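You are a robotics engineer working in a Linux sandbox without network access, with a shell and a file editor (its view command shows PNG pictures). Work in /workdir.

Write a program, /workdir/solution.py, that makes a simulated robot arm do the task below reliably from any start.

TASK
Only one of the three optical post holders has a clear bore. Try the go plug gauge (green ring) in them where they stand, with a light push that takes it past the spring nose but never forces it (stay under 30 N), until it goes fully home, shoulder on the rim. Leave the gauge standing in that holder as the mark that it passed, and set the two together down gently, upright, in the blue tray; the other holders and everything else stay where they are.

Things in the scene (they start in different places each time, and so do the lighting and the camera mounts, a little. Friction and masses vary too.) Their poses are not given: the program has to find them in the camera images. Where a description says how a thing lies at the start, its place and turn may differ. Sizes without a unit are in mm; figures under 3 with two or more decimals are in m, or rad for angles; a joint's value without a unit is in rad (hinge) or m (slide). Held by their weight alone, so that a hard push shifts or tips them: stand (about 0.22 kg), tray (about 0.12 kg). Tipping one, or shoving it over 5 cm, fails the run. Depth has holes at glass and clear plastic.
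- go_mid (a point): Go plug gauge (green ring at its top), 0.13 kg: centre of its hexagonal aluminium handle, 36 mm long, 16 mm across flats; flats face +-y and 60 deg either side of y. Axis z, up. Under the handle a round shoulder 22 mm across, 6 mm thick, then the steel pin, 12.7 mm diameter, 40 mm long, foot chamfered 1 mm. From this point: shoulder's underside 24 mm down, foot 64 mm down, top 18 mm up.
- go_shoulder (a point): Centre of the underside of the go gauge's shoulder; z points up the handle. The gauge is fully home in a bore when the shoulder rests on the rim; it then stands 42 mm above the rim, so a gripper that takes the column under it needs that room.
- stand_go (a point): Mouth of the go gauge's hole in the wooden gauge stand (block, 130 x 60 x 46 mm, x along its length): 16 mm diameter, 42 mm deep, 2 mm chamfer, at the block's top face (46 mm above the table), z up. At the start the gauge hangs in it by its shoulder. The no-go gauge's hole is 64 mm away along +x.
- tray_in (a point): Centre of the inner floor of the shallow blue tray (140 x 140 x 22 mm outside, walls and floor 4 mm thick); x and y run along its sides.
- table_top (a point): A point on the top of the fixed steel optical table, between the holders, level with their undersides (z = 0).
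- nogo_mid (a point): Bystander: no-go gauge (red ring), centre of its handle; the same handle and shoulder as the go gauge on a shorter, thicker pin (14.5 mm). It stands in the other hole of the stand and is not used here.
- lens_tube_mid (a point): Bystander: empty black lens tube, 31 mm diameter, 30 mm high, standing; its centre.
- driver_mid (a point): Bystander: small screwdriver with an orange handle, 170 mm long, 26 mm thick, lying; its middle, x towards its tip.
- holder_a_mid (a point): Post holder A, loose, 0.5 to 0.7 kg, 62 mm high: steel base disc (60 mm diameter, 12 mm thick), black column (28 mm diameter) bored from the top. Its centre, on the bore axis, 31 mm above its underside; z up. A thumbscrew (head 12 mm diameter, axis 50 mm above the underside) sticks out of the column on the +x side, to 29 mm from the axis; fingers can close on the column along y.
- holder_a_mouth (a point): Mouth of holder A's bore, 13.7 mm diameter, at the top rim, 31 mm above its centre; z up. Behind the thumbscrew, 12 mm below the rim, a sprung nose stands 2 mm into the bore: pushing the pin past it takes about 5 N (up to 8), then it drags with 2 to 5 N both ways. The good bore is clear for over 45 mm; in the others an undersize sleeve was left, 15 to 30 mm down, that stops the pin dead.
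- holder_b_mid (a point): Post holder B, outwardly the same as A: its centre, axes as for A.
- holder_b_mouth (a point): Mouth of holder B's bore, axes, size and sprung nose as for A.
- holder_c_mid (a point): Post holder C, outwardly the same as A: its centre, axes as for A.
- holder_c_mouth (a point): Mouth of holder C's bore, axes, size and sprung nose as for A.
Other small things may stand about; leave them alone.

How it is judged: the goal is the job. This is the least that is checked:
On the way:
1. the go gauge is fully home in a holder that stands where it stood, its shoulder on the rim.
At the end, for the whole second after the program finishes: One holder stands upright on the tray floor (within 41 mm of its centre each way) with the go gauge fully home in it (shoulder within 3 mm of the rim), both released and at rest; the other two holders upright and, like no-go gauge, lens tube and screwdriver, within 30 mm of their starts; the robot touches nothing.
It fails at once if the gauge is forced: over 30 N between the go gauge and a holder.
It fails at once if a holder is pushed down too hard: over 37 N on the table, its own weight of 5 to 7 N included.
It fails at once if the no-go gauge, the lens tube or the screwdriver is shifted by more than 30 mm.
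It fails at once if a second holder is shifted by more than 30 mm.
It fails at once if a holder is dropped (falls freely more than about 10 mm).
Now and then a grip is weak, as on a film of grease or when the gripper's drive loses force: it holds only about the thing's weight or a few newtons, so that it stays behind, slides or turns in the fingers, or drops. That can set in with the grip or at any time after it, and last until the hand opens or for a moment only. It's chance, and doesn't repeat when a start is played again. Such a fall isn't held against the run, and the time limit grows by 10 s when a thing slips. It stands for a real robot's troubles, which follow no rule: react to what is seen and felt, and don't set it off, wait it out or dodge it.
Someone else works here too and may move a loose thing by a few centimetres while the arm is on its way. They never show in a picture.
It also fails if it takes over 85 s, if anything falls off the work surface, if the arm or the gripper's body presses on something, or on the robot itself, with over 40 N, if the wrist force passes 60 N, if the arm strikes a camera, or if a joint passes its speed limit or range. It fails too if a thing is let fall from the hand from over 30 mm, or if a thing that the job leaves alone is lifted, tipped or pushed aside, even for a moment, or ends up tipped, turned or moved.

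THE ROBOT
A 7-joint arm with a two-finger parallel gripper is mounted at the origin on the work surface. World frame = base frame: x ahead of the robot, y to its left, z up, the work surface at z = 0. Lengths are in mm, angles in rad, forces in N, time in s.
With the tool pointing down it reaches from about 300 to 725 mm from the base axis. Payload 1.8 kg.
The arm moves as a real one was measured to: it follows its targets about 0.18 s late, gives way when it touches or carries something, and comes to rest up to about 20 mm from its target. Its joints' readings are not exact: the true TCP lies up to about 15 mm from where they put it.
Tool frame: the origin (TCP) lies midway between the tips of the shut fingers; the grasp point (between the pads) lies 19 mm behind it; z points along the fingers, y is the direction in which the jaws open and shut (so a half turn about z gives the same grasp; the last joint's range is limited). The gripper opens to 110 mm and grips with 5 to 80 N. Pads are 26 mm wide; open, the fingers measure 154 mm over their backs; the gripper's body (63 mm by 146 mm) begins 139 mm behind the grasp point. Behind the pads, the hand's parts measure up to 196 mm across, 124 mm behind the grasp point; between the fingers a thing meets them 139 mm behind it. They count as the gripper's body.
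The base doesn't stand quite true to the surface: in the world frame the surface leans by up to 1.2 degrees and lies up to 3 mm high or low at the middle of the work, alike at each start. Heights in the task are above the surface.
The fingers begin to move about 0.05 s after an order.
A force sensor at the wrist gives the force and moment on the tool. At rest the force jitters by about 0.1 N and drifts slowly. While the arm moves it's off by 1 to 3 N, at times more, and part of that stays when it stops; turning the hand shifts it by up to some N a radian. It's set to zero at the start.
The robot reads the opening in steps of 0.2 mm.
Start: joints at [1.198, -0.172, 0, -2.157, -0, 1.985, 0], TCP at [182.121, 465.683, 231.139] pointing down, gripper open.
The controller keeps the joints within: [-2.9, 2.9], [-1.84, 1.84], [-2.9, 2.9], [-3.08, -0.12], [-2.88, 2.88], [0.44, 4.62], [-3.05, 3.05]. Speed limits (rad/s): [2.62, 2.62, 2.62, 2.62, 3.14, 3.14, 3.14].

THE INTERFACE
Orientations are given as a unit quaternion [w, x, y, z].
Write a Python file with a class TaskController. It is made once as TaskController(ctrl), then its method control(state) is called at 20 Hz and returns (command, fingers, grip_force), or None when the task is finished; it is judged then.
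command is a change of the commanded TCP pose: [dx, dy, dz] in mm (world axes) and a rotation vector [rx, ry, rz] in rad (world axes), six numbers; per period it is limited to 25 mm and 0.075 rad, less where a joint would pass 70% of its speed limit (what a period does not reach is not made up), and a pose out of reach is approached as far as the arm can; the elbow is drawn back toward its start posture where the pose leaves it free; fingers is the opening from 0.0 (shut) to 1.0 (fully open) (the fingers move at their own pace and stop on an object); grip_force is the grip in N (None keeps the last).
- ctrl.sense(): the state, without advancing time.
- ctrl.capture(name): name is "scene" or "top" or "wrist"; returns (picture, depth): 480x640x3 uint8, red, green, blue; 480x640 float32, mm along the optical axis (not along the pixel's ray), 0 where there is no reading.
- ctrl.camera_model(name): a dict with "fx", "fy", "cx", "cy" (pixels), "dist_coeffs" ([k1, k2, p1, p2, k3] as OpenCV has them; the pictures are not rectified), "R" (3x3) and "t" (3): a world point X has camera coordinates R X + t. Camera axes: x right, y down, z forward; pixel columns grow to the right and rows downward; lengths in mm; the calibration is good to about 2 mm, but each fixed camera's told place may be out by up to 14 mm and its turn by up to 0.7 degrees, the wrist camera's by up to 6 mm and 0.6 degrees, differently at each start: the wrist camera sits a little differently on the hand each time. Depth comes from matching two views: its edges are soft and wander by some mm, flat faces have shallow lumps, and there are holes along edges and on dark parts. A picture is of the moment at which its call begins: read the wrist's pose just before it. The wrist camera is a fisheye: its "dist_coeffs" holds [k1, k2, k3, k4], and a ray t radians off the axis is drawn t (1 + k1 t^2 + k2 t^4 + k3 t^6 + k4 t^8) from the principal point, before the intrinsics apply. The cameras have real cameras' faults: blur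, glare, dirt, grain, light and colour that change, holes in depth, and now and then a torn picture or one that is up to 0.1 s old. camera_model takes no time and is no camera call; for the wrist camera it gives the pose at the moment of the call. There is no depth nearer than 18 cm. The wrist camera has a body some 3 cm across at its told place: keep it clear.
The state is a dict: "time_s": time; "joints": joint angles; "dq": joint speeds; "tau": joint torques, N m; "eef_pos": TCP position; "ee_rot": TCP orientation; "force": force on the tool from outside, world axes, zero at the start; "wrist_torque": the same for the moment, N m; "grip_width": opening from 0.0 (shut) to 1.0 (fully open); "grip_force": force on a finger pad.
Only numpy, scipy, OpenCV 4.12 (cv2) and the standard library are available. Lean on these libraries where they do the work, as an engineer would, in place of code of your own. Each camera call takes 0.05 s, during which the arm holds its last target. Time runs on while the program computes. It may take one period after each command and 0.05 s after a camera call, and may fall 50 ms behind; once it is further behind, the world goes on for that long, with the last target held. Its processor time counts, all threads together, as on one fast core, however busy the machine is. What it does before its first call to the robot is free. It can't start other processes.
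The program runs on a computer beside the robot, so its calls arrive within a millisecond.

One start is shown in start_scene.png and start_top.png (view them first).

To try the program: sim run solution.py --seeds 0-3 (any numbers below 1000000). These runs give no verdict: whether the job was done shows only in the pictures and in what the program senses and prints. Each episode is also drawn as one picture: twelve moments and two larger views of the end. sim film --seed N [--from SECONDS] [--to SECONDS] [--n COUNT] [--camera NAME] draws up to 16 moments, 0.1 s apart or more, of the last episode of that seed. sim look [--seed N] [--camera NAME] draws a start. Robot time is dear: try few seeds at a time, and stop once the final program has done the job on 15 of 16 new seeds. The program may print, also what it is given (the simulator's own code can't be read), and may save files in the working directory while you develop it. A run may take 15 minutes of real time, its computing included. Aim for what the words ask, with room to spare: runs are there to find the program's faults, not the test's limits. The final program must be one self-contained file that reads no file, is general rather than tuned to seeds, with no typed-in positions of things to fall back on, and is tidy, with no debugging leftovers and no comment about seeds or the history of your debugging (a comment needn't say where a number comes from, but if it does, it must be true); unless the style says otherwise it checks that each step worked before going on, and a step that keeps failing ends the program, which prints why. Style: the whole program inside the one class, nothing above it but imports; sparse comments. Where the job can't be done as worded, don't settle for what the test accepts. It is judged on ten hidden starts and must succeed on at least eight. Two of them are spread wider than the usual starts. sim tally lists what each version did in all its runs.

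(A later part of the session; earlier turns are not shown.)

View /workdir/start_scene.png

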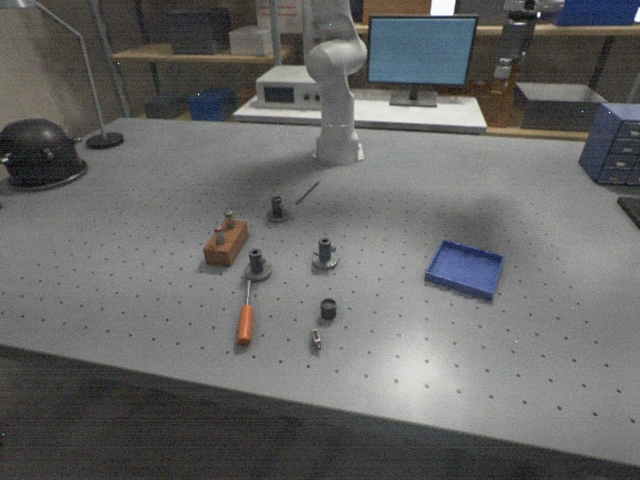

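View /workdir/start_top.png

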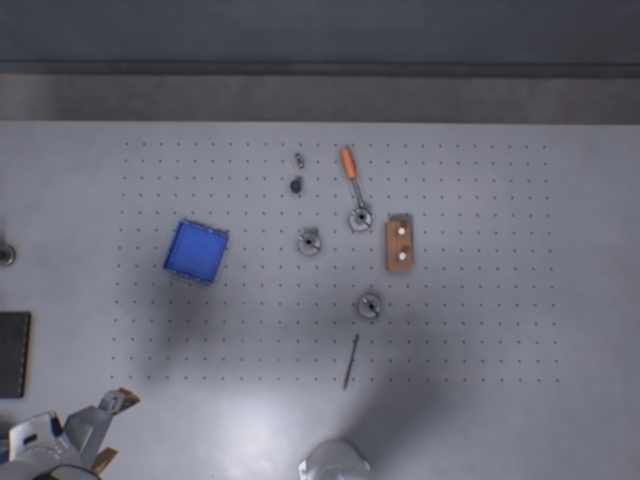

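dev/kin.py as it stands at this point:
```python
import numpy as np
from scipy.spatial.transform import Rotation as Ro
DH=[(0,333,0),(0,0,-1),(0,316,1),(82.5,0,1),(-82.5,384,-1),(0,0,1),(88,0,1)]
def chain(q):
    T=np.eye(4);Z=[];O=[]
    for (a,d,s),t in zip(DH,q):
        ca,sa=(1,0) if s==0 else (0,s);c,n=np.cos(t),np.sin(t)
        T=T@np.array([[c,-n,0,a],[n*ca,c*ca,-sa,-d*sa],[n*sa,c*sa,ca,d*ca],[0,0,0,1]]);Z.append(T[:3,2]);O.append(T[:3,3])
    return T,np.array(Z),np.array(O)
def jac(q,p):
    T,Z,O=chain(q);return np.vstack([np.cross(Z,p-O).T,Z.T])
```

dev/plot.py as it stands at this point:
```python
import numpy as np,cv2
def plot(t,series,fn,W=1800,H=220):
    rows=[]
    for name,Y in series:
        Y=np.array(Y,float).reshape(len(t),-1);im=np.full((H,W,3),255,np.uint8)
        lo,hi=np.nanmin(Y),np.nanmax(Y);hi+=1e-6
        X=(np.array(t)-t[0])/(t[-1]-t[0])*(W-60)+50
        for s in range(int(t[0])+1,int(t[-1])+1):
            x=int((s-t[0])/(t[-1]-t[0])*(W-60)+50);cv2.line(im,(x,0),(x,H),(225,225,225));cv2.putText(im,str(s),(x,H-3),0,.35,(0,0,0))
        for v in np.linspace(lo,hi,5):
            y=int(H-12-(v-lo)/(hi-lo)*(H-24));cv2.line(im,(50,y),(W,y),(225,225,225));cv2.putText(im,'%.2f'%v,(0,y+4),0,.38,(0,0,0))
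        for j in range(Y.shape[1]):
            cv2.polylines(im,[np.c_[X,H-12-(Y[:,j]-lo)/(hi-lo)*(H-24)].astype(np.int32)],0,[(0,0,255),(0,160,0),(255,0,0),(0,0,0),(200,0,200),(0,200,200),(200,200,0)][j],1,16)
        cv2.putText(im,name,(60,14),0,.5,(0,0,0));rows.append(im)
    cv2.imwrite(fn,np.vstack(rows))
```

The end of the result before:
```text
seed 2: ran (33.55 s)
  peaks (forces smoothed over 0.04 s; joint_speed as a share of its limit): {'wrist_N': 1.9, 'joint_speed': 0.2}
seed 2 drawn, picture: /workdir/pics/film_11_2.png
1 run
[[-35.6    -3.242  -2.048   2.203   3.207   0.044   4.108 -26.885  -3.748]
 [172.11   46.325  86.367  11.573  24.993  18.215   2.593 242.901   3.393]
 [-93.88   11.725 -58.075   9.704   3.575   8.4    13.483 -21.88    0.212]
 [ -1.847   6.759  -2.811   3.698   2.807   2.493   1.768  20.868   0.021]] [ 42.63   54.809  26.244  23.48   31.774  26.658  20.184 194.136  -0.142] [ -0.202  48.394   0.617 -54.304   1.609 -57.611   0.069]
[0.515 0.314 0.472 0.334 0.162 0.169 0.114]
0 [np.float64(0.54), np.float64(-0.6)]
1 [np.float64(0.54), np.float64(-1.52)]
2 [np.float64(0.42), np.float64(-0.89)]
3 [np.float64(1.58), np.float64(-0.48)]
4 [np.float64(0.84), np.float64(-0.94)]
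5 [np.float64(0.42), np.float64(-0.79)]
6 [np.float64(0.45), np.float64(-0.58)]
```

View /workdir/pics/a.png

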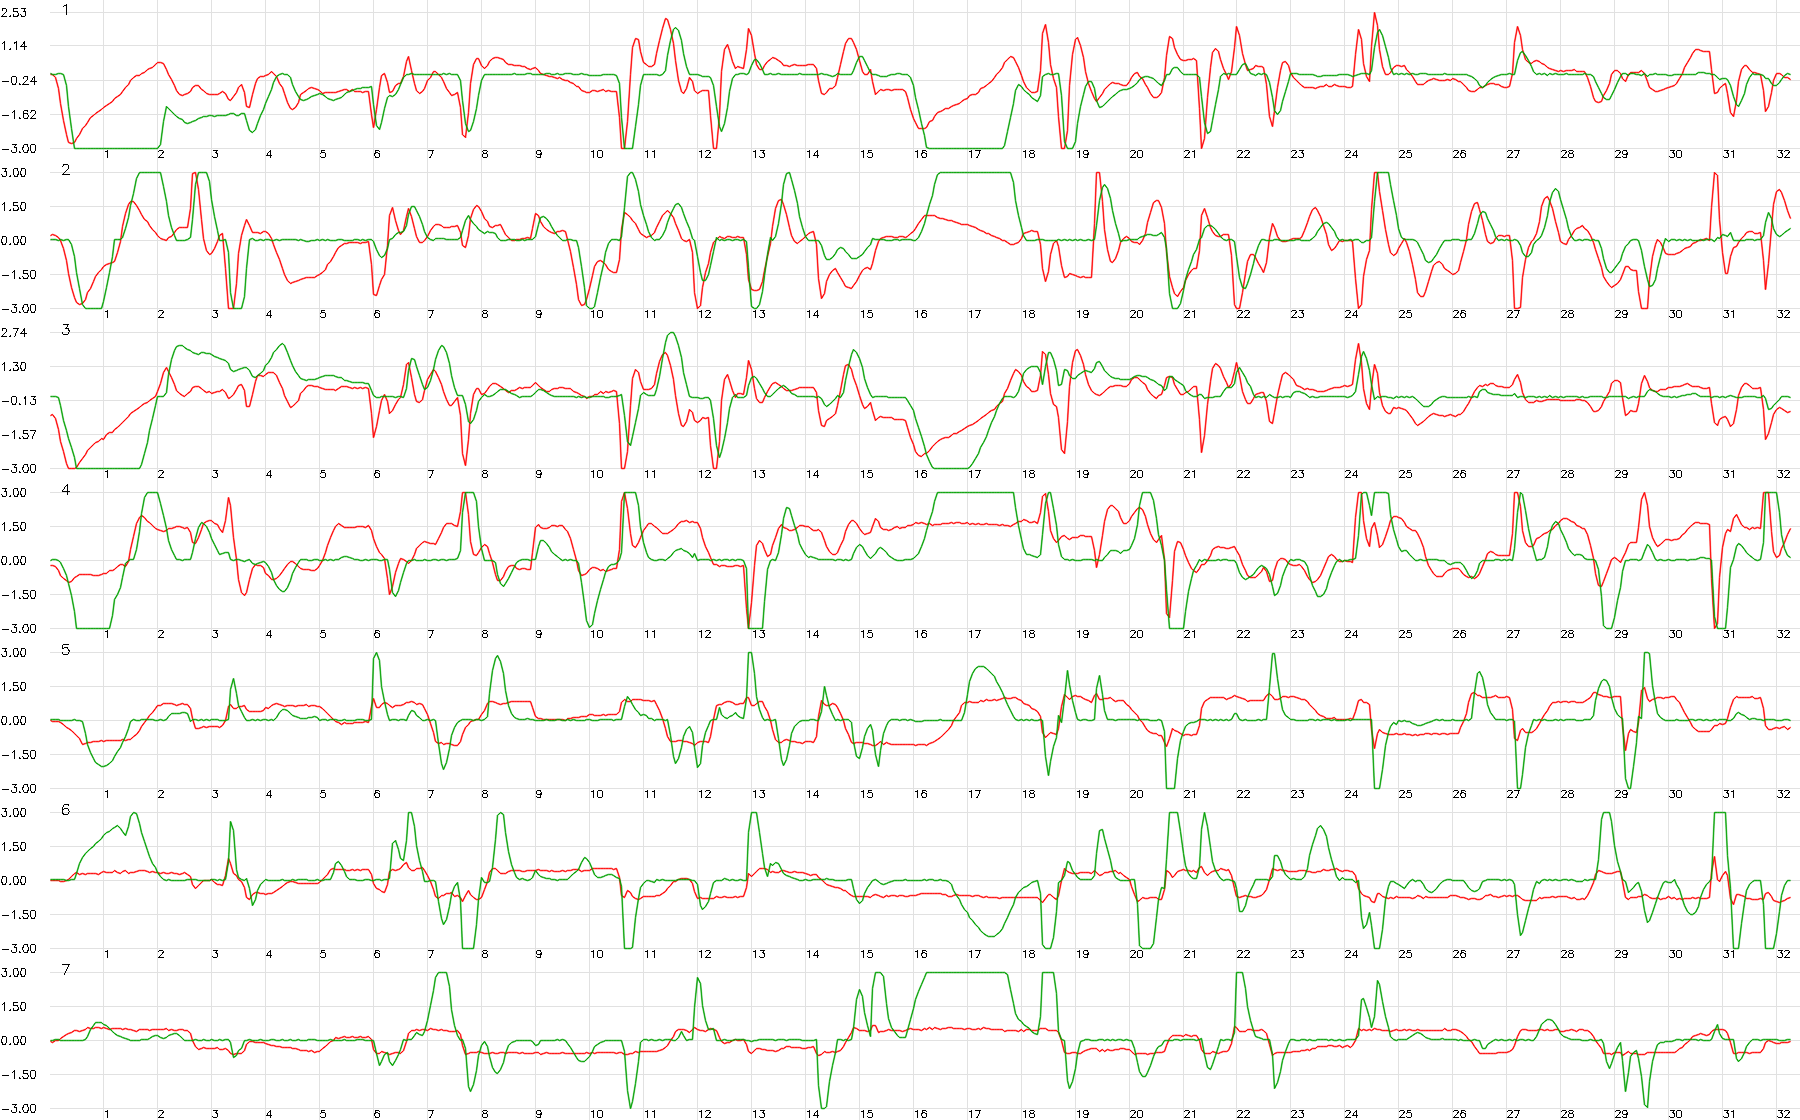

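```bash
cd /workdir; cat >> dev/id.py <<'E'
print('----')
Kq=np.array([40,30,50,25,35,25,10.])
for it in range(4):
    A=[];b=[]
    for k in range(5,len(Q)):
        if abs(dQ[k]).max()>.25: continue
        p,R,J=fk(Q[k]);cols=[]
        def f(e): return [np.diag(e),J.T@np.diag([1,1,1,0,0,0])@(J@e)[:,None],J.T@np.diag([0,0,0,1,1,1])@(J@e)[:,None]]
        lag=1
        cols=f(QD[k-1]-Q[k])+f(QD[k-1]-QD[k-2])+f(QD[k]-QD[k-1])+f(-dQ[k])+f(dQ[k]-dQ[k-1])
        n=np.linalg.svd(J)[2][-1]*Kq;n/=np.linalg.norm(n);Pj=np.eye(7)-np.outer(n,n)
        A.append(Pj@np.hstack(cols+[G[k],np.eye(7)]));b.append(Pj@tau[k])
    A=np.array(A);b=np.array(b)
    x=np.linalg.lstsq(A.reshape(-1,A.shape[2]),b.ravel(),rcond=1e-7)[0]
    Kq=x[:7]
print(x[:45].reshape(5,9));print((b-A@x).std(0))
E
python3 dev/id.py | sed -n '/----/,$p'
```

```text
----
[[ 223.373   52.071  171.716   29.775   28.922   22.837   16.136  149.032    6.343]
 [ -30.857  -16.544 -142.575  -16.674   -5.112   -5.345  -10.077   26.64    -1.359]
 [  -8.461   -2.751   15.619    3.964   -0.141   -1.258    1.942  -13.677   -0.882]
 [  22.845    6.863   15.605    5.141    2.774    2.19     1.655   10.869    0.7  ]
 [   2.346    6.414   -9.431    2.52    -1.404   -1.422   -0.185   14.079    0.395]]
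[0.187 0.322 0.207 0.334 0.142 0.114 0.069]
```

```bash
cd /workdir; cat >> dev/id.py <<'E'
print('====')
for mode in ('static','lags'):
  Kq=np.array([40,30,50,25,35,25,10.])
  for it in range(3):
    A=[];b=[]
    for k in range(8,len(Q)):
        if abs(dQ[k]).max()>.25 : continue
        if mode=='static' and abs(log[k][1]-log[k-4][1]).max()>1e-6: continue
        p,R,J=fk(Q[k]);cols=[]
        def f(e): return [np.diag(e),J.T@np.diag([1,1,1,0,0,0])@(J@e)[:,None],J.T@np.diag([0,0,0,1,1,1])@(J@e)[:,None]]
        Ji=np.linalg.pinv(J)
        cols=f(QD[k]-Q[k])+f(-dQ[k])
        if mode=='lags':
            for lag in range(4): cols+=f(-Ji@J@(QD[k-lag]-QD[k-lag-1]))
        n=np.linalg.svd(J)[2][-1]*Kq;n/=np.linalg.norm(n);Pj=np.eye(7)-np.outer(n,n)
        A.append(Pj@np.hstack(cols+[G[k],np.eye(7)]));b.append(Pj@tau[k])
    A=np.array(A);b=np.array(b)
    x=np.linalg.lstsq(A.reshape(-1,A.shape[2]),b.ravel(),rcond=1e-7)[0]
  print(len(A),x[:-35].reshape(-1,9));print((b-A@x).std(0))
E
python3 dev/id.py | sed -n '/====/,$p'
```

```text
====
197 [[168.5    53.056 174.831  31.592  23.349  22.703  15.381 139.725   7.448]
 [ 14.451   8.293  19.568   6.317   2.759   1.803   1.428  13.918   0.664]]
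[0.134 0.244 0.104 0.232 0.115 0.064 0.079]
560 [[177.957  50.93  205.646  29.741  23.039  24.058  16.697 150.23    5.387]
 [ 15.288   7.21   21.239   4.903   4.164   2.154   1.569  15.494   0.376]
 [190.076  53.663 184.24   27.679  20.952  24.508  14.774 162.077   7.199]
 [ 16.502  16.071 159.15    9.894   6.911   8.614  10.147 -22.361   0.18 ]
 [ -5.462  -6.579  33.532   4.12   -3.802   0.76    2.361 -61.388  -1.395]
 [-12.088 -17.1    16.857  10.769 -12.475   2.997  -0.043 -43.75    4.963]]
[0.234 0.319 0.185 0.341 0.173 0.134 0.089]
```

```bash
cd /workdir; sed -n '1,/^G=/p' dev/id.py > dev/id2.py; cat >> dev/id2.py <<'E'
for off in (0,107,200,348):
  Kq=np.array([40,30,50,25,35,25,10.])
  for it in range(1):
    A=[];b=[]
    for k in range(8,len(Q)):
        if abs(dQ[k]).max()>.25 : continue
        T,_,_=chain(Q[k]);J=jac(Q[k],T[:3,3]+T[:3,2]*off);J[:3]/=1000
        def f(e): return [np.diag(e),J.T@np.diag([1,1,1,0,0,0])@(J@e)[:,None],J.T@np.diag([0,0,0,1,1,1])@(J@e)[:,None]]
        Ji=np.linalg.pinv(J)
        cols=f(QD[k]-Q[k])+f(-dQ[k])
        for lag in range(3): cols+=f(-Ji@J@(QD[k-lag]-QD[k-lag-1]))
        n=np.linalg.svd(J)[2][-1]*Kq;n/=np.linalg.norm(n);Pj=np.eye(7)-np.outer(n,n)
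        A.append(Pj@np.hstack(cols+[G[k],np.eye(7)]));b.append(Pj@tau[k])
    A=np.array(A);b=np.array(b)
    x=np.linalg.lstsq(A.reshape(-1,A.shape[2]),b.ravel(),rcond=1e-7)[0]
  print(off,len(A));print(x[:-35].reshape(-1,9));print((b-A@x).std(0))
E
python3 dev/id2.py
```

```text
0 560
[[ -8.676  19.475  36.476  34.88   34.222  18.691   8.5   332.147  17.743]
 [  4.908   4.22    4.38    6.648   2.      1.151   0.417  28.742   2.741]
 [-58.458  22.165  -1.308  31.138  43.775  21.637  10.906 339.969  11.406]
 [ 35.362  12.761 -12.185  14.295   8.902   7.292   1.32   68.652   8.546]
 [-54.197  -0.172 -17.022  -0.373  11.063   1.736   1.092 -66.229  -0.247]]
[0.288 0.174 0.224 0.104 0.114 0.202 0.06 ]
107 560
[[ 29.451  30.188  46.869  24.666  35.595  25.771  11.211 400.579  13.871]
 [  3.122   5.484   5.569   5.425   2.882   2.11    0.954  35.899   2.011]
 [ 19.745  30.628  29.622  24.292  36.135  26.253  11.035 406.03   13.536]
 [  7.162  12.153  27.922   7.749  13.061   9.659   4.976 122.048   2.781]
 [-12.776   2.906   4.08    0.359  -0.387   0.871   1.865 -28.815  -1.972]]
[0.081 0.094 0.063 0.041 0.046 0.03  0.045]
200 560
[[116.198  44.506 130.509  24.495  30.163  26.932  14.277 290.811   9.093]
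 [  8.874   6.722  13.852   5.14    3.325   2.414   1.365  26.389   1.221]
 [125.471  43.567 124.5    25.233  25.574  26.951  12.696 290.405  11.739]
 [ 24.149  20.061  99.158   5.45   13.151   9.311   8.057  62.655  -1.295]
 [ 21.246  -2.076  57.202   6.783 -10.44    0.569   2.722 -87.297  -1.57 ]]
[0.176 0.132 0.138 0.156 0.101 0.108 0.062]
348 560
[[180.482  52.169 205.751  29.031  23.06   24.17   16.825 155.77    5.133]
 [ 15.267   7.047  21.463   5.062   3.504   2.281   1.644  14.501   0.464]
 [189.516  49.762 193.454  29.622  17.427  24.928  14.876 156.479   8.205]
 [ 26.987  26.652 143.855   4.321  13.343   8.045  10.017   5.731  -2.534]
 [-14.441 -20.101  54.895  11.302 -12.212   2.144   2.8   -87.264   2.161]]
[0.236 0.325 0.185 0.343 0.176 0.136 0.089]
```

```bash
cd /workdir; cat > dev/arm.py <<'E'
import numpy as np
from kin import *
LK=[(4.97,(.0039,.002,-.048),(.02,.02,.009)),(.647,(-.003,-.029,.0035),(.008,.028,.026)),(3.23,(.0275,.039,-.0665),(.037,.036,.011)),(3.59,(-.053,.104,.027),(.026,.02,.028)),(1.226,(-.012,.041,-.038),(.036,.029,.009)),(1.667,(.06,-.014,-.01),(.002,.004,.005)),(2.0,(.004,0,.135),(.025,.025,.008))]
def mass(q):
    T=np.eye(4);M=np.eye(7)*.15;Z=[];O=[]
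    for i,((a,d,s),t) in enumerate(zip(DH,q)):
        ca,sa=(1,0) if s==0 else (0,s);c,n=np.cos(t),np.sin(t)
        T=T@np.array([[c,-n,0,a/1e3],[n*ca,c*ca,-sa,-d*sa/1e3],[n*sa,c*sa,ca,d*ca/1e3],[0,0,0,1]]);Z.append(T[:3,2]);O.append(T[:3,3])
        m,c,I=LK[i];p=T[:3,3]+T[:3,:3]@c;Jv=np.cross(Z,p-np.array(O)).T;Jw=np.array(Z).T
        M[:i+1,:i+1]+=m*Jv.T@Jv+Jw.T@T[:3,:3]@np.diag(I)@T[:3,:3].T@Jw
    return M
def fk(q,off=348.3):
    T,_,_=chain(q);p=T[:3,3]+T[:3,2]*off;J=jac(q,p);J[:3]/=1000;return p,T[:3,:3],J
class Arm:
    def __init__(s,seed=0,var=1):
        s.rng=r=np.random.default_rng(seed)
        s.q=np.array([1.198,-0.172,0,-2.157,0,1.985,0]);s.qd=s.q.copy();s.v=np.zeros(7);s.H=[s.q.copy()]*3;s.t=0
        s.f=np.array([.57,1.03,.65,1.03,.9,.6,.52])*(1+var*r.uniform(-.25,.25,7));s.b=var*r.uniform(-1,1,7)*[.1,.5,.2,.5,.1,.15,.05];s.F=np.zeros(3);s.contact=None
        s.pd,s.Rd,_=fk(s.q)
    def sense(s):
        p,R,J=fk(s.q+s.rng.normal(0,1e-5,7))
        return dict(time_s=s.t,joints=s.q.copy(),dq=s.v+s.rng.normal(0,8e-4,7),eef_pos=p,ee_rot=Ro.from_matrix(R).as_quat(scalar_first=True),force=s.F+s.rng.normal(0,.12,3),grip_width=1,wrist_torque=np.zeros(3))
    def step(s,d):
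        d=np.array(d,float);d[:3]*=min(1,25/(np.linalg.norm(d[:3])+1e-9));d[3:]*=min(1,.075/(np.linalg.norm(d[3:])+1e-9))
        s.pd=s.pd+d[:3];s.Rd=Ro.from_rotvec(d[3:]).as_matrix()@s.Rd
        for i in range(3):
            p,R,J=fk(s.qd);Ji=np.linalg.pinv(J);s.qd=s.qd+Ji@np.r_[(s.pd-p)/1e3,Ro.from_matrix(s.Rd@R.T).as_rotvec()]
            if i==0:s.qd+=(np.eye(7)-Ji@J)[:,2]*(-s.qd[2])*.05
        s.H=s.H[1:]+[s.qd.copy()]
        M=mass(s.q);J=fk(s.q,107)[2];p0,_,Jt=fk(s.q);q0=s.q.copy()
        K=np.diag([40,30,50,25,35,25,10.])+J.T@np.diag([400]*3+[15]*3)@J;D=np.diag([4,6,5,5,3,2,1.])+J.T@np.diag([37]*3+[2]*3)@J
        h=.005;A=M+h*D;fr=np.zeros(7);Ai=np.linalg.inv(A)
        for i in range(10):
            u=(i+1)/10+.67
            qd=s.H[0]+(s.H[1]-s.H[0])*u if u<1 else s.H[1]+(s.H[2]-s.H[1])*(u-1)
            u=(i+1)/10
            qd=s.H[0]+(s.H[1]-s.H[0])*(u-.33+0) if False else (s.H[0]+(s.H[1]-s.H[0])*min(1,u+.0)*1 if False else qd)
            w=u-.33
            qd=s.H[0]+(s.H[1]-s.H[0])*w if w>0 else s.Hm+(s.H[0]-s.Hm)*(1+w) if hasattr(s,'Hm') else s.H[0]
            if s.contact: s.F=s.contact(p0+1000*Jt[:3]@(s.q-q0),1000*Jt[:3]@s.v)
            v=Ai@(M@s.v+h*(K@(qd-s.q)+s.b+Jt[:3].T@s.F+fr))
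            for it in range(6):
                for j in range(7):
                    n=min(s.f[j],max(-s.f[j],fr[j]-v[j]/(h*Ai[j,j])));v+=Ai[:,j]*h*(n-fr[j]);fr[j]=n
            s.v=v;s.q=s.q+h*v
        s.Hm=s.H[0];s.t+=.05
if __name__=='__main__':
    import pickle
    from plot import plot
    log,_=pickle.load(open('data/fly_1.pkl','rb'));a=Arm(var=0);o=[]
    for k in range(len(log)-1):
        o.append(a.sense()['eef_pos']);a.step(np.r_[log[k+1][1]-log[k][1],(Ro.from_quat(log[k+1][2])*Ro.from_quat(log[k][2]).inv()).as_rotvec()])
    o=np.array(o);P=np.array([l[0]['eef_pos'] for l in log[:-1]]);C=np.array([l[1] for l in log[:-1]]);s=slice(50,300)
    plot(np.arange(len(o))[s]/20,[('xyz'[j],np.c_[P[s,j],o[s,j],C[s,j]]) for j in range(3)],'pics/a.png',H=300)
E
python3 dev/arm.py
```

View /workdir/pics/a.png

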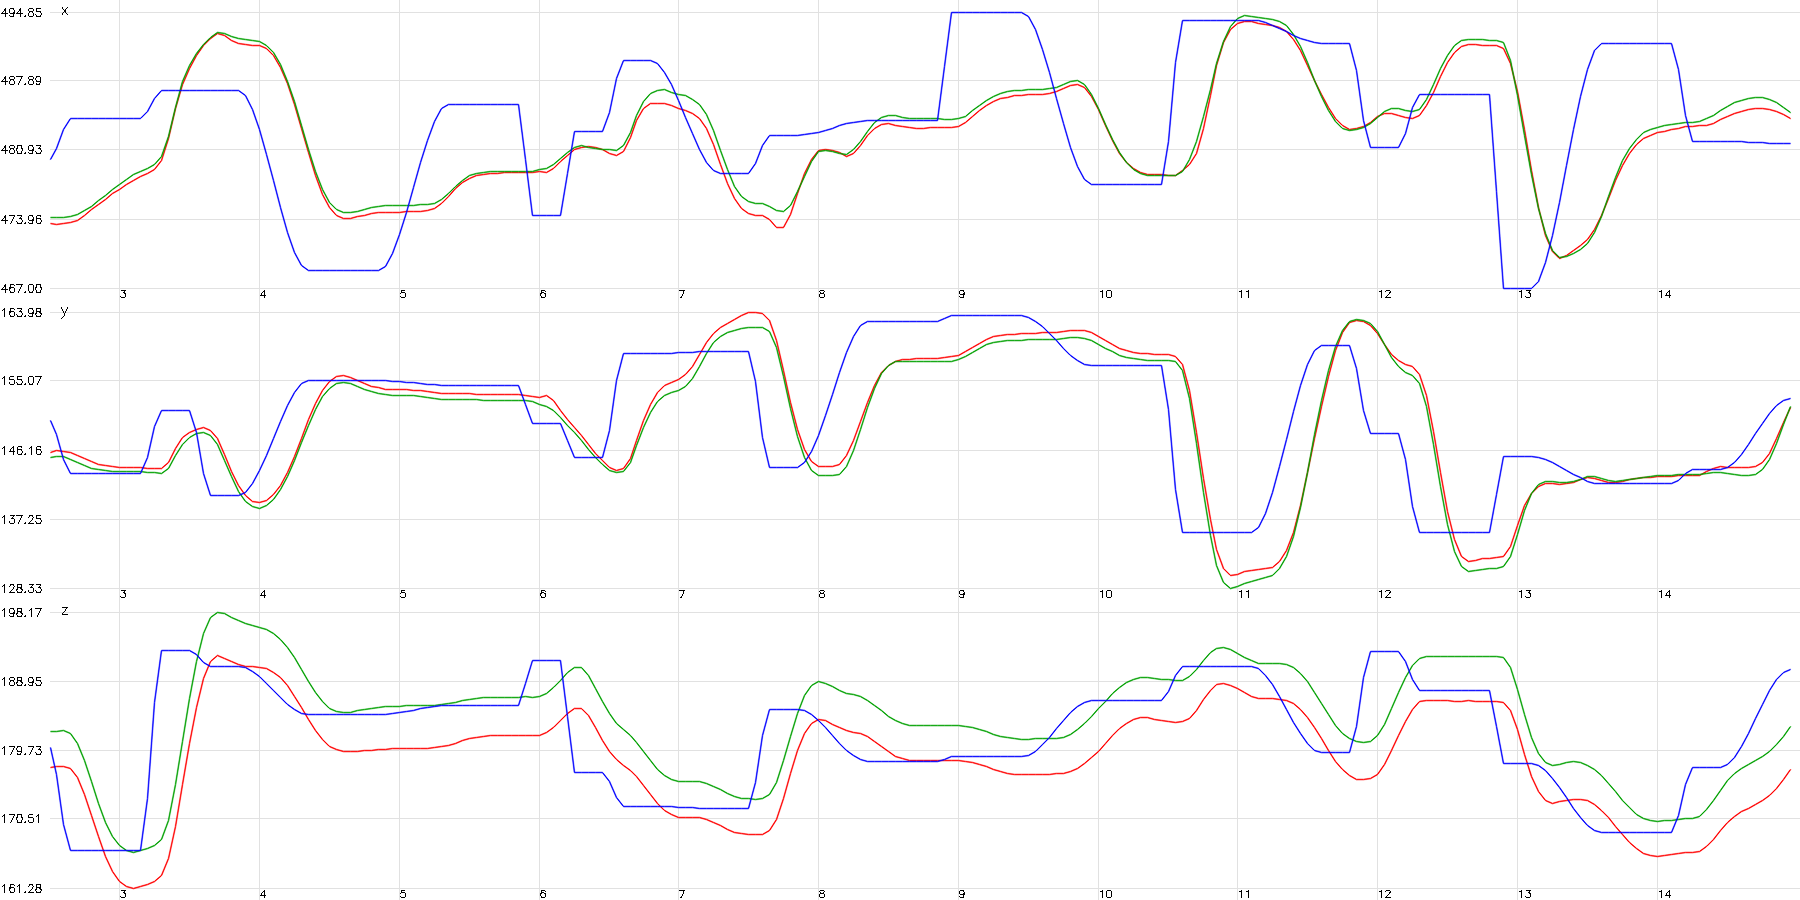

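```bash
cd /workdir; cat > dev/tune.py <<'E'
import os;os.environ['OMP_NUM_THREADS']='1';os.environ['OPENBLAS_NUM_THREADS']='1'
import numpy as np,sys
from arm import *
from multiprocessing import Pool
FR=np.array([.57,1.03,.65,1.03,.9,.6,.52])
def down(yaw): return Ro.from_euler('z',yaw)*Ro.from_euler('x',np.pi)
def diff(p,r,p0,r0): return np.r_[(p-p0)/1e3,(r*r0.inv()).as_rotvec()]
class S:
    def __init__(s,a,P):
        s.a=a;s.P=P;st=a.sense();s.p=st['eef_pos'];s.r=Ro.from_quat(st['ee_rot'],scalar_first=True);s.cp,s.cr=s.p,s.r;s.lag=np.zeros(6);s.v1=np.zeros(6);s.I=np.zeros(7);s.log=[];s.fs=np.zeros(7)
    def step(s,p,r):
        kp,ki,al,eps,T,kd,lg,cl,sm,kw=s.P
        st=s.a.sense();q=st['joints'];x=st['eef_pos'];rr=Ro.from_quat(st['ee_rot'],scalar_first=True)
        J=fk(q)[2];Jf=fk(q,107)[2];K=np.diag([40,30,50,25,35,25,10.])+Jf.T@np.diag([400]*3+[15]*3)@Jf
        v=diff(p,r,s.p,s.r)
        dv=lg*(s.lag-s.v1);s.lag=s.lag-dv
        e=diff(s.p,s.r,x,rr)-s.lag;s.lag=s.lag+v;s.v1=v
        s.p,s.r=p,r
        Ji=np.linalg.pinv(J);ed=e+kd*(dv*20-J@st['dq']);dq=Ji@ed
        W=np.array([1,1,1,1,kw,kw,kw])
        s.I+=ki*.05*np.clip(K@Ji@e,-cl*FR,cl*FR)
        s.fs+=min(sm,1)*(np.tanh((dq+T*20*Ji@v)/(eps*W))-s.fs)
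        off=kp*ed+J@np.linalg.solve(K,al*FR*s.fs+s.I)
        cp,cr=p+1e3*off[:3],Ro.from_rotvec(off[3:])*r
        d=diff(cp,cr,s.cp,s.cr);d[:3]*=1e3;d/=max(1,np.linalg.norm(d[:3])/24,np.linalg.norm(d[3:])/.07)
        s.cp=s.cp+d[:3];s.cr=Ro.from_rotvec(d[3:])*s.cr;s.a.step(d)
        s.log.append(np.r_[diff(p,r,x,rr),d,e])
    def move(s,p,r,T,w=0):
        p0,r0=s.p,s.r;d=diff(np.array(p,float),r,p0,r0);n=int(T*20)
        for i in range(1,n+1):
            u=i/n;u=u*u*(3-2*u);s.step(p0+u*d[:3]*1e3,Ro.from_rotvec(u*d[3:])*r0)
        for i in range(int(w*20)):s.step(s.p,s.r)
def run(P,seed):
    a=Arm(seed);s=S(a,P);g=np.random.default_rng(seed+100);c=[];s.move([450,250,200],down(.5),1.2)
    for k in range(2):
        p=np.array([g.uniform(400,660),g.uniform(-150,250),170]);r=down(g.uniform(-.5,.5))
        s.move(p,r,1.3,.4);p=p+np.r_[g.uniform(-10,10,2),-30];r=Ro.from_rotvec(g.uniform(-.01,.01,3))*r
        s.move(p,r,.5,.3);p=p+np.r_[g.uniform(-1.5,1.5,2),-15];s.move(p,r,.4,.3)
        for i in range(20): s.step(s.p+[0,0,-1.0],r)
        L=np.array(s.log[-24:]);c.append([np.sqrt((L[:,:2]**2).sum(1).mean())*1e3,np.sqrt((L[:,3:5]**2).sum(1).mean())*57,np.abs(np.diff(L[:,6:9],axis=0)).mean(),np.abs(L[:,14]).mean()*1e3])
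    return np.mean(c,0),s
def cost(P):
    c=np.mean([run(P,k)[0] for k in range(4)],0);return c@[1,2,.12,.2],c
if __name__=='__main__':
    np.set_printoptions(precision=4,suppress=True,linewidth=170)
    m=np.log([.5,3,.6,.002,.2,.03,.35,.6,.7,1.5]);sg=np.ones(10)*.45;sg[6]=.15;g=np.random.default_rng(0)
    with Pool(4) as pool:
        for it in range(14):
            X=m+sg*g.normal(size=(28,10));X[0]=m;R=pool.map(cost,np.exp(X));c=np.array([r[0] for r in R]);o=np.argsort(c)[:7]
            print(it,R[0],np.exp(m),flush=True);sg=.7*sg+.3*np.sqrt(((X[o]-m)**2).mean(0));m=X[o].mean(0)
E
time python3 dev/tune.py
```

```text
0 (np.float64(1.7265070375079339), array([1.1253, 0.1176, 0.4213, 1.577 ])) [0.5   3.    0.6   0.002 0.2   0.03  0.35  0.6   0.7   1.5  ]
1 (np.float64(1.4135180379101913), array([0.8473, 0.1312, 0.2213, 1.3867])) [0.3358 2.7299 0.4938 0.0021 0.1918 0.0316 0.3502 0.6217 0.5625 1.7379]
2 (np.float64(1.3258091860099717), array([0.7287, 0.1348, 0.1575, 1.5436])) [0.3634 3.1798 0.4042 0.0027 0.2427 0.0305 0.339  0.8058 0.4483 1.5003]
3 (np.float64(1.231668166157162), array([0.6847, 0.129 , 0.1253, 1.3699])) [0.2666 2.7849 0.4433 0.003  0.2508 0.0281 0.3411 0.6805 0.3486 1.5545]
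4 (np.float64(1.1545828481660736), array([0.6468, 0.1208, 0.1054, 1.2674])) [0.2323 2.7586 0.324  0.0025 0.2335 0.0295 0.3417 0.6387 0.396  1.58  ]
5 (np.float64(1.1222923224438084), array([0.6415, 0.115 , 0.1131, 1.1863])) [0.188  2.7931 0.3251 0.0024 0.2216 0.0303 0.3262 0.7029 0.4822 1.6597]
6 (np.float64(1.1289094652566583), array([0.6406, 0.1141, 0.1215, 1.2275])) [0.203  2.8508 0.3157 0.0024 0.2185 0.0288 0.3355 0.7174 0.4785 1.2724]
7 (np.float64(1.0994026503291427), array([0.6332, 0.1099, 0.1417, 1.1468])) [0.152  2.8542 0.3321 0.0022 0.2127 0.0316 0.3267 0.6585 0.5201 1.176 ]
8 (np.float64(1.0913413216128416), array([0.6339, 0.1089, 0.1385, 1.1156])) [0.1658 2.7045 0.3108 0.0024 0.2118 0.0357 0.3263 0.6856 0.5634 1.0843]
9 (np.float64(1.0811978861259943), array([0.63  , 0.1062, 0.1665, 1.0939])) [0.1652 2.7424 0.3193 0.0022 0.201  0.0369 0.3221 0.7723 0.647  1.0432]
10 (np.float64(1.0782549284501095), array([0.632 , 0.1044, 0.196 , 1.0702])) [0.1726 2.6647 0.3157 0.002  0.2167 0.037  0.3167 0.8138 0.6984 0.8512]
11 (np.float64(1.0665652744839822), array([0.621 , 0.1049, 0.2333, 1.0387])) [0.1701 2.632  0.3114 0.002  0.1979 0.0382 0.3246 0.8721 0.887  0.9031]
12 (np.float64(1.026332697231908), array([0.5912, 0.1007, 0.2891, 0.9948])) [0.1682 2.7577 0.3285 0.0019 0.1865 0.0444 0.3125 0.8903 1.0645 0.8857]
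13 (np.float64(1.023645757229765), array([0.594 , 0.1002, 0.293 , 0.9709])) [0.1612 2.7295 0.3421 0.002  0.2108 0.0461 0.3084 0.9469 1.1419 0.9078]

real	7m35.761s
user	26m44.818s
sys	0m0.183s
```

```bash
cd /workdir; python3 - <<'E'
s=open('dev/tune.py').read()
s=s.replace("kp,ki,al,eps,T,kd,lg,cl,sm,kw=s.P","kp,ki,al,eps,T,kd,lg,cl,sm,kw=s.P")
s=s.replace("s.fs+=min(sm,1)*(np.tanh((dq+T*20*Ji@v)/(eps*W))-s.fs)","s.fs=np.clip(s.fs+Ji@v/T+dq/(eps*W),-1,1)")
s=s.replace("al*FR*s.fs+s.I","al*FR*s.fs+sm*FR*np.tanh(dq/.002)+s.I")
s=s.replace("[.5,3,.6,.002,.2,.03,.35,.6,.7,1.5]","[.2,1.5,.8,.01,.001,.05,.31,.8,.15,1.]").replace("range(14)","range(10)").replace("(28,10)","(24,10)").replace("[:7]","[:6]").replace("np.ones(10)*.45;sg[6]=.15","np.ones(10)*.5;sg[6]=.1;sg[2]=.2")
open('dev/tune2.py','w').write(s)
E
time python3 dev/tune2.py
```

```text
0 (np.float64(1.2943220906506685), array([0.7344, 0.1375, 0.4883, 1.1313])) [0.2   1.5   0.8   0.01  0.001 0.05  0.31  0.8   0.15  1.   ]
1 (np.float64(1.2825933340333686), array([0.7236, 0.1468, 0.3229, 1.1326])) [0.169  1.5739 0.7309 0.0121 0.0009 0.0502 0.3203 0.8941 0.1193 1.2834]
2 (np.float64(1.2898717119328817), array([0.7391, 0.1476, 0.2487, 1.1284])) [0.1795 1.5926 0.6604 0.0157 0.001  0.0624 0.319  0.867  0.1111 1.2299]
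3 (np.float64(1.112787516488852), array([0.5916, 0.1344, 0.1806, 1.1532])) [0.205  1.7741 0.5638 0.0157 0.0014 0.0535 0.3204 1.047  0.0839 1.085 ]
4 (np.float64(1.0791626965681513), array([0.5727, 0.1257, 0.1371, 1.1928])) [0.2108 2.1356 0.48   0.0181 0.0015 0.0467 0.3214 0.9996 0.0643 1.3203]
5 (np.float64(1.003331965304872), array([0.5298, 0.117 , 0.1082, 1.1325])) [0.1695 2.3726 0.4306 0.0205 0.0018 0.0514 0.3151 1.0454 0.0768 1.6572]
6 (np.float64(0.9663807463789588), array([0.5066, 0.1159, 0.0953, 1.0826])) [0.1524 2.0448 0.4101 0.0204 0.0022 0.052  0.3215 1.1443 0.0788 2.0315]
7 (np.float64(0.9259139751287925), array([0.4752, 0.1088, 0.0897, 1.1117])) [0.1345 2.2029 0.4551 0.0207 0.0026 0.0409 0.3202 1.111  0.0637 1.7615]
8 (np.float64(0.8961901762811916), array([0.4658, 0.1049, 0.0762, 1.0571])) [0.1091 2.0903 0.4455 0.0218 0.0027 0.0391 0.3087 1.1301 0.0536 1.7934]
9 (np.float64(0.890393194897512), array([0.4669, 0.1011, 0.0782, 1.0593])) [0.1043 2.1492 0.4056 0.0188 0.0025 0.0424 0.2991 1.0588 0.0468 1.5131]

real	4m24.258s
user	16m51.006s
sys	0m0.176s
```

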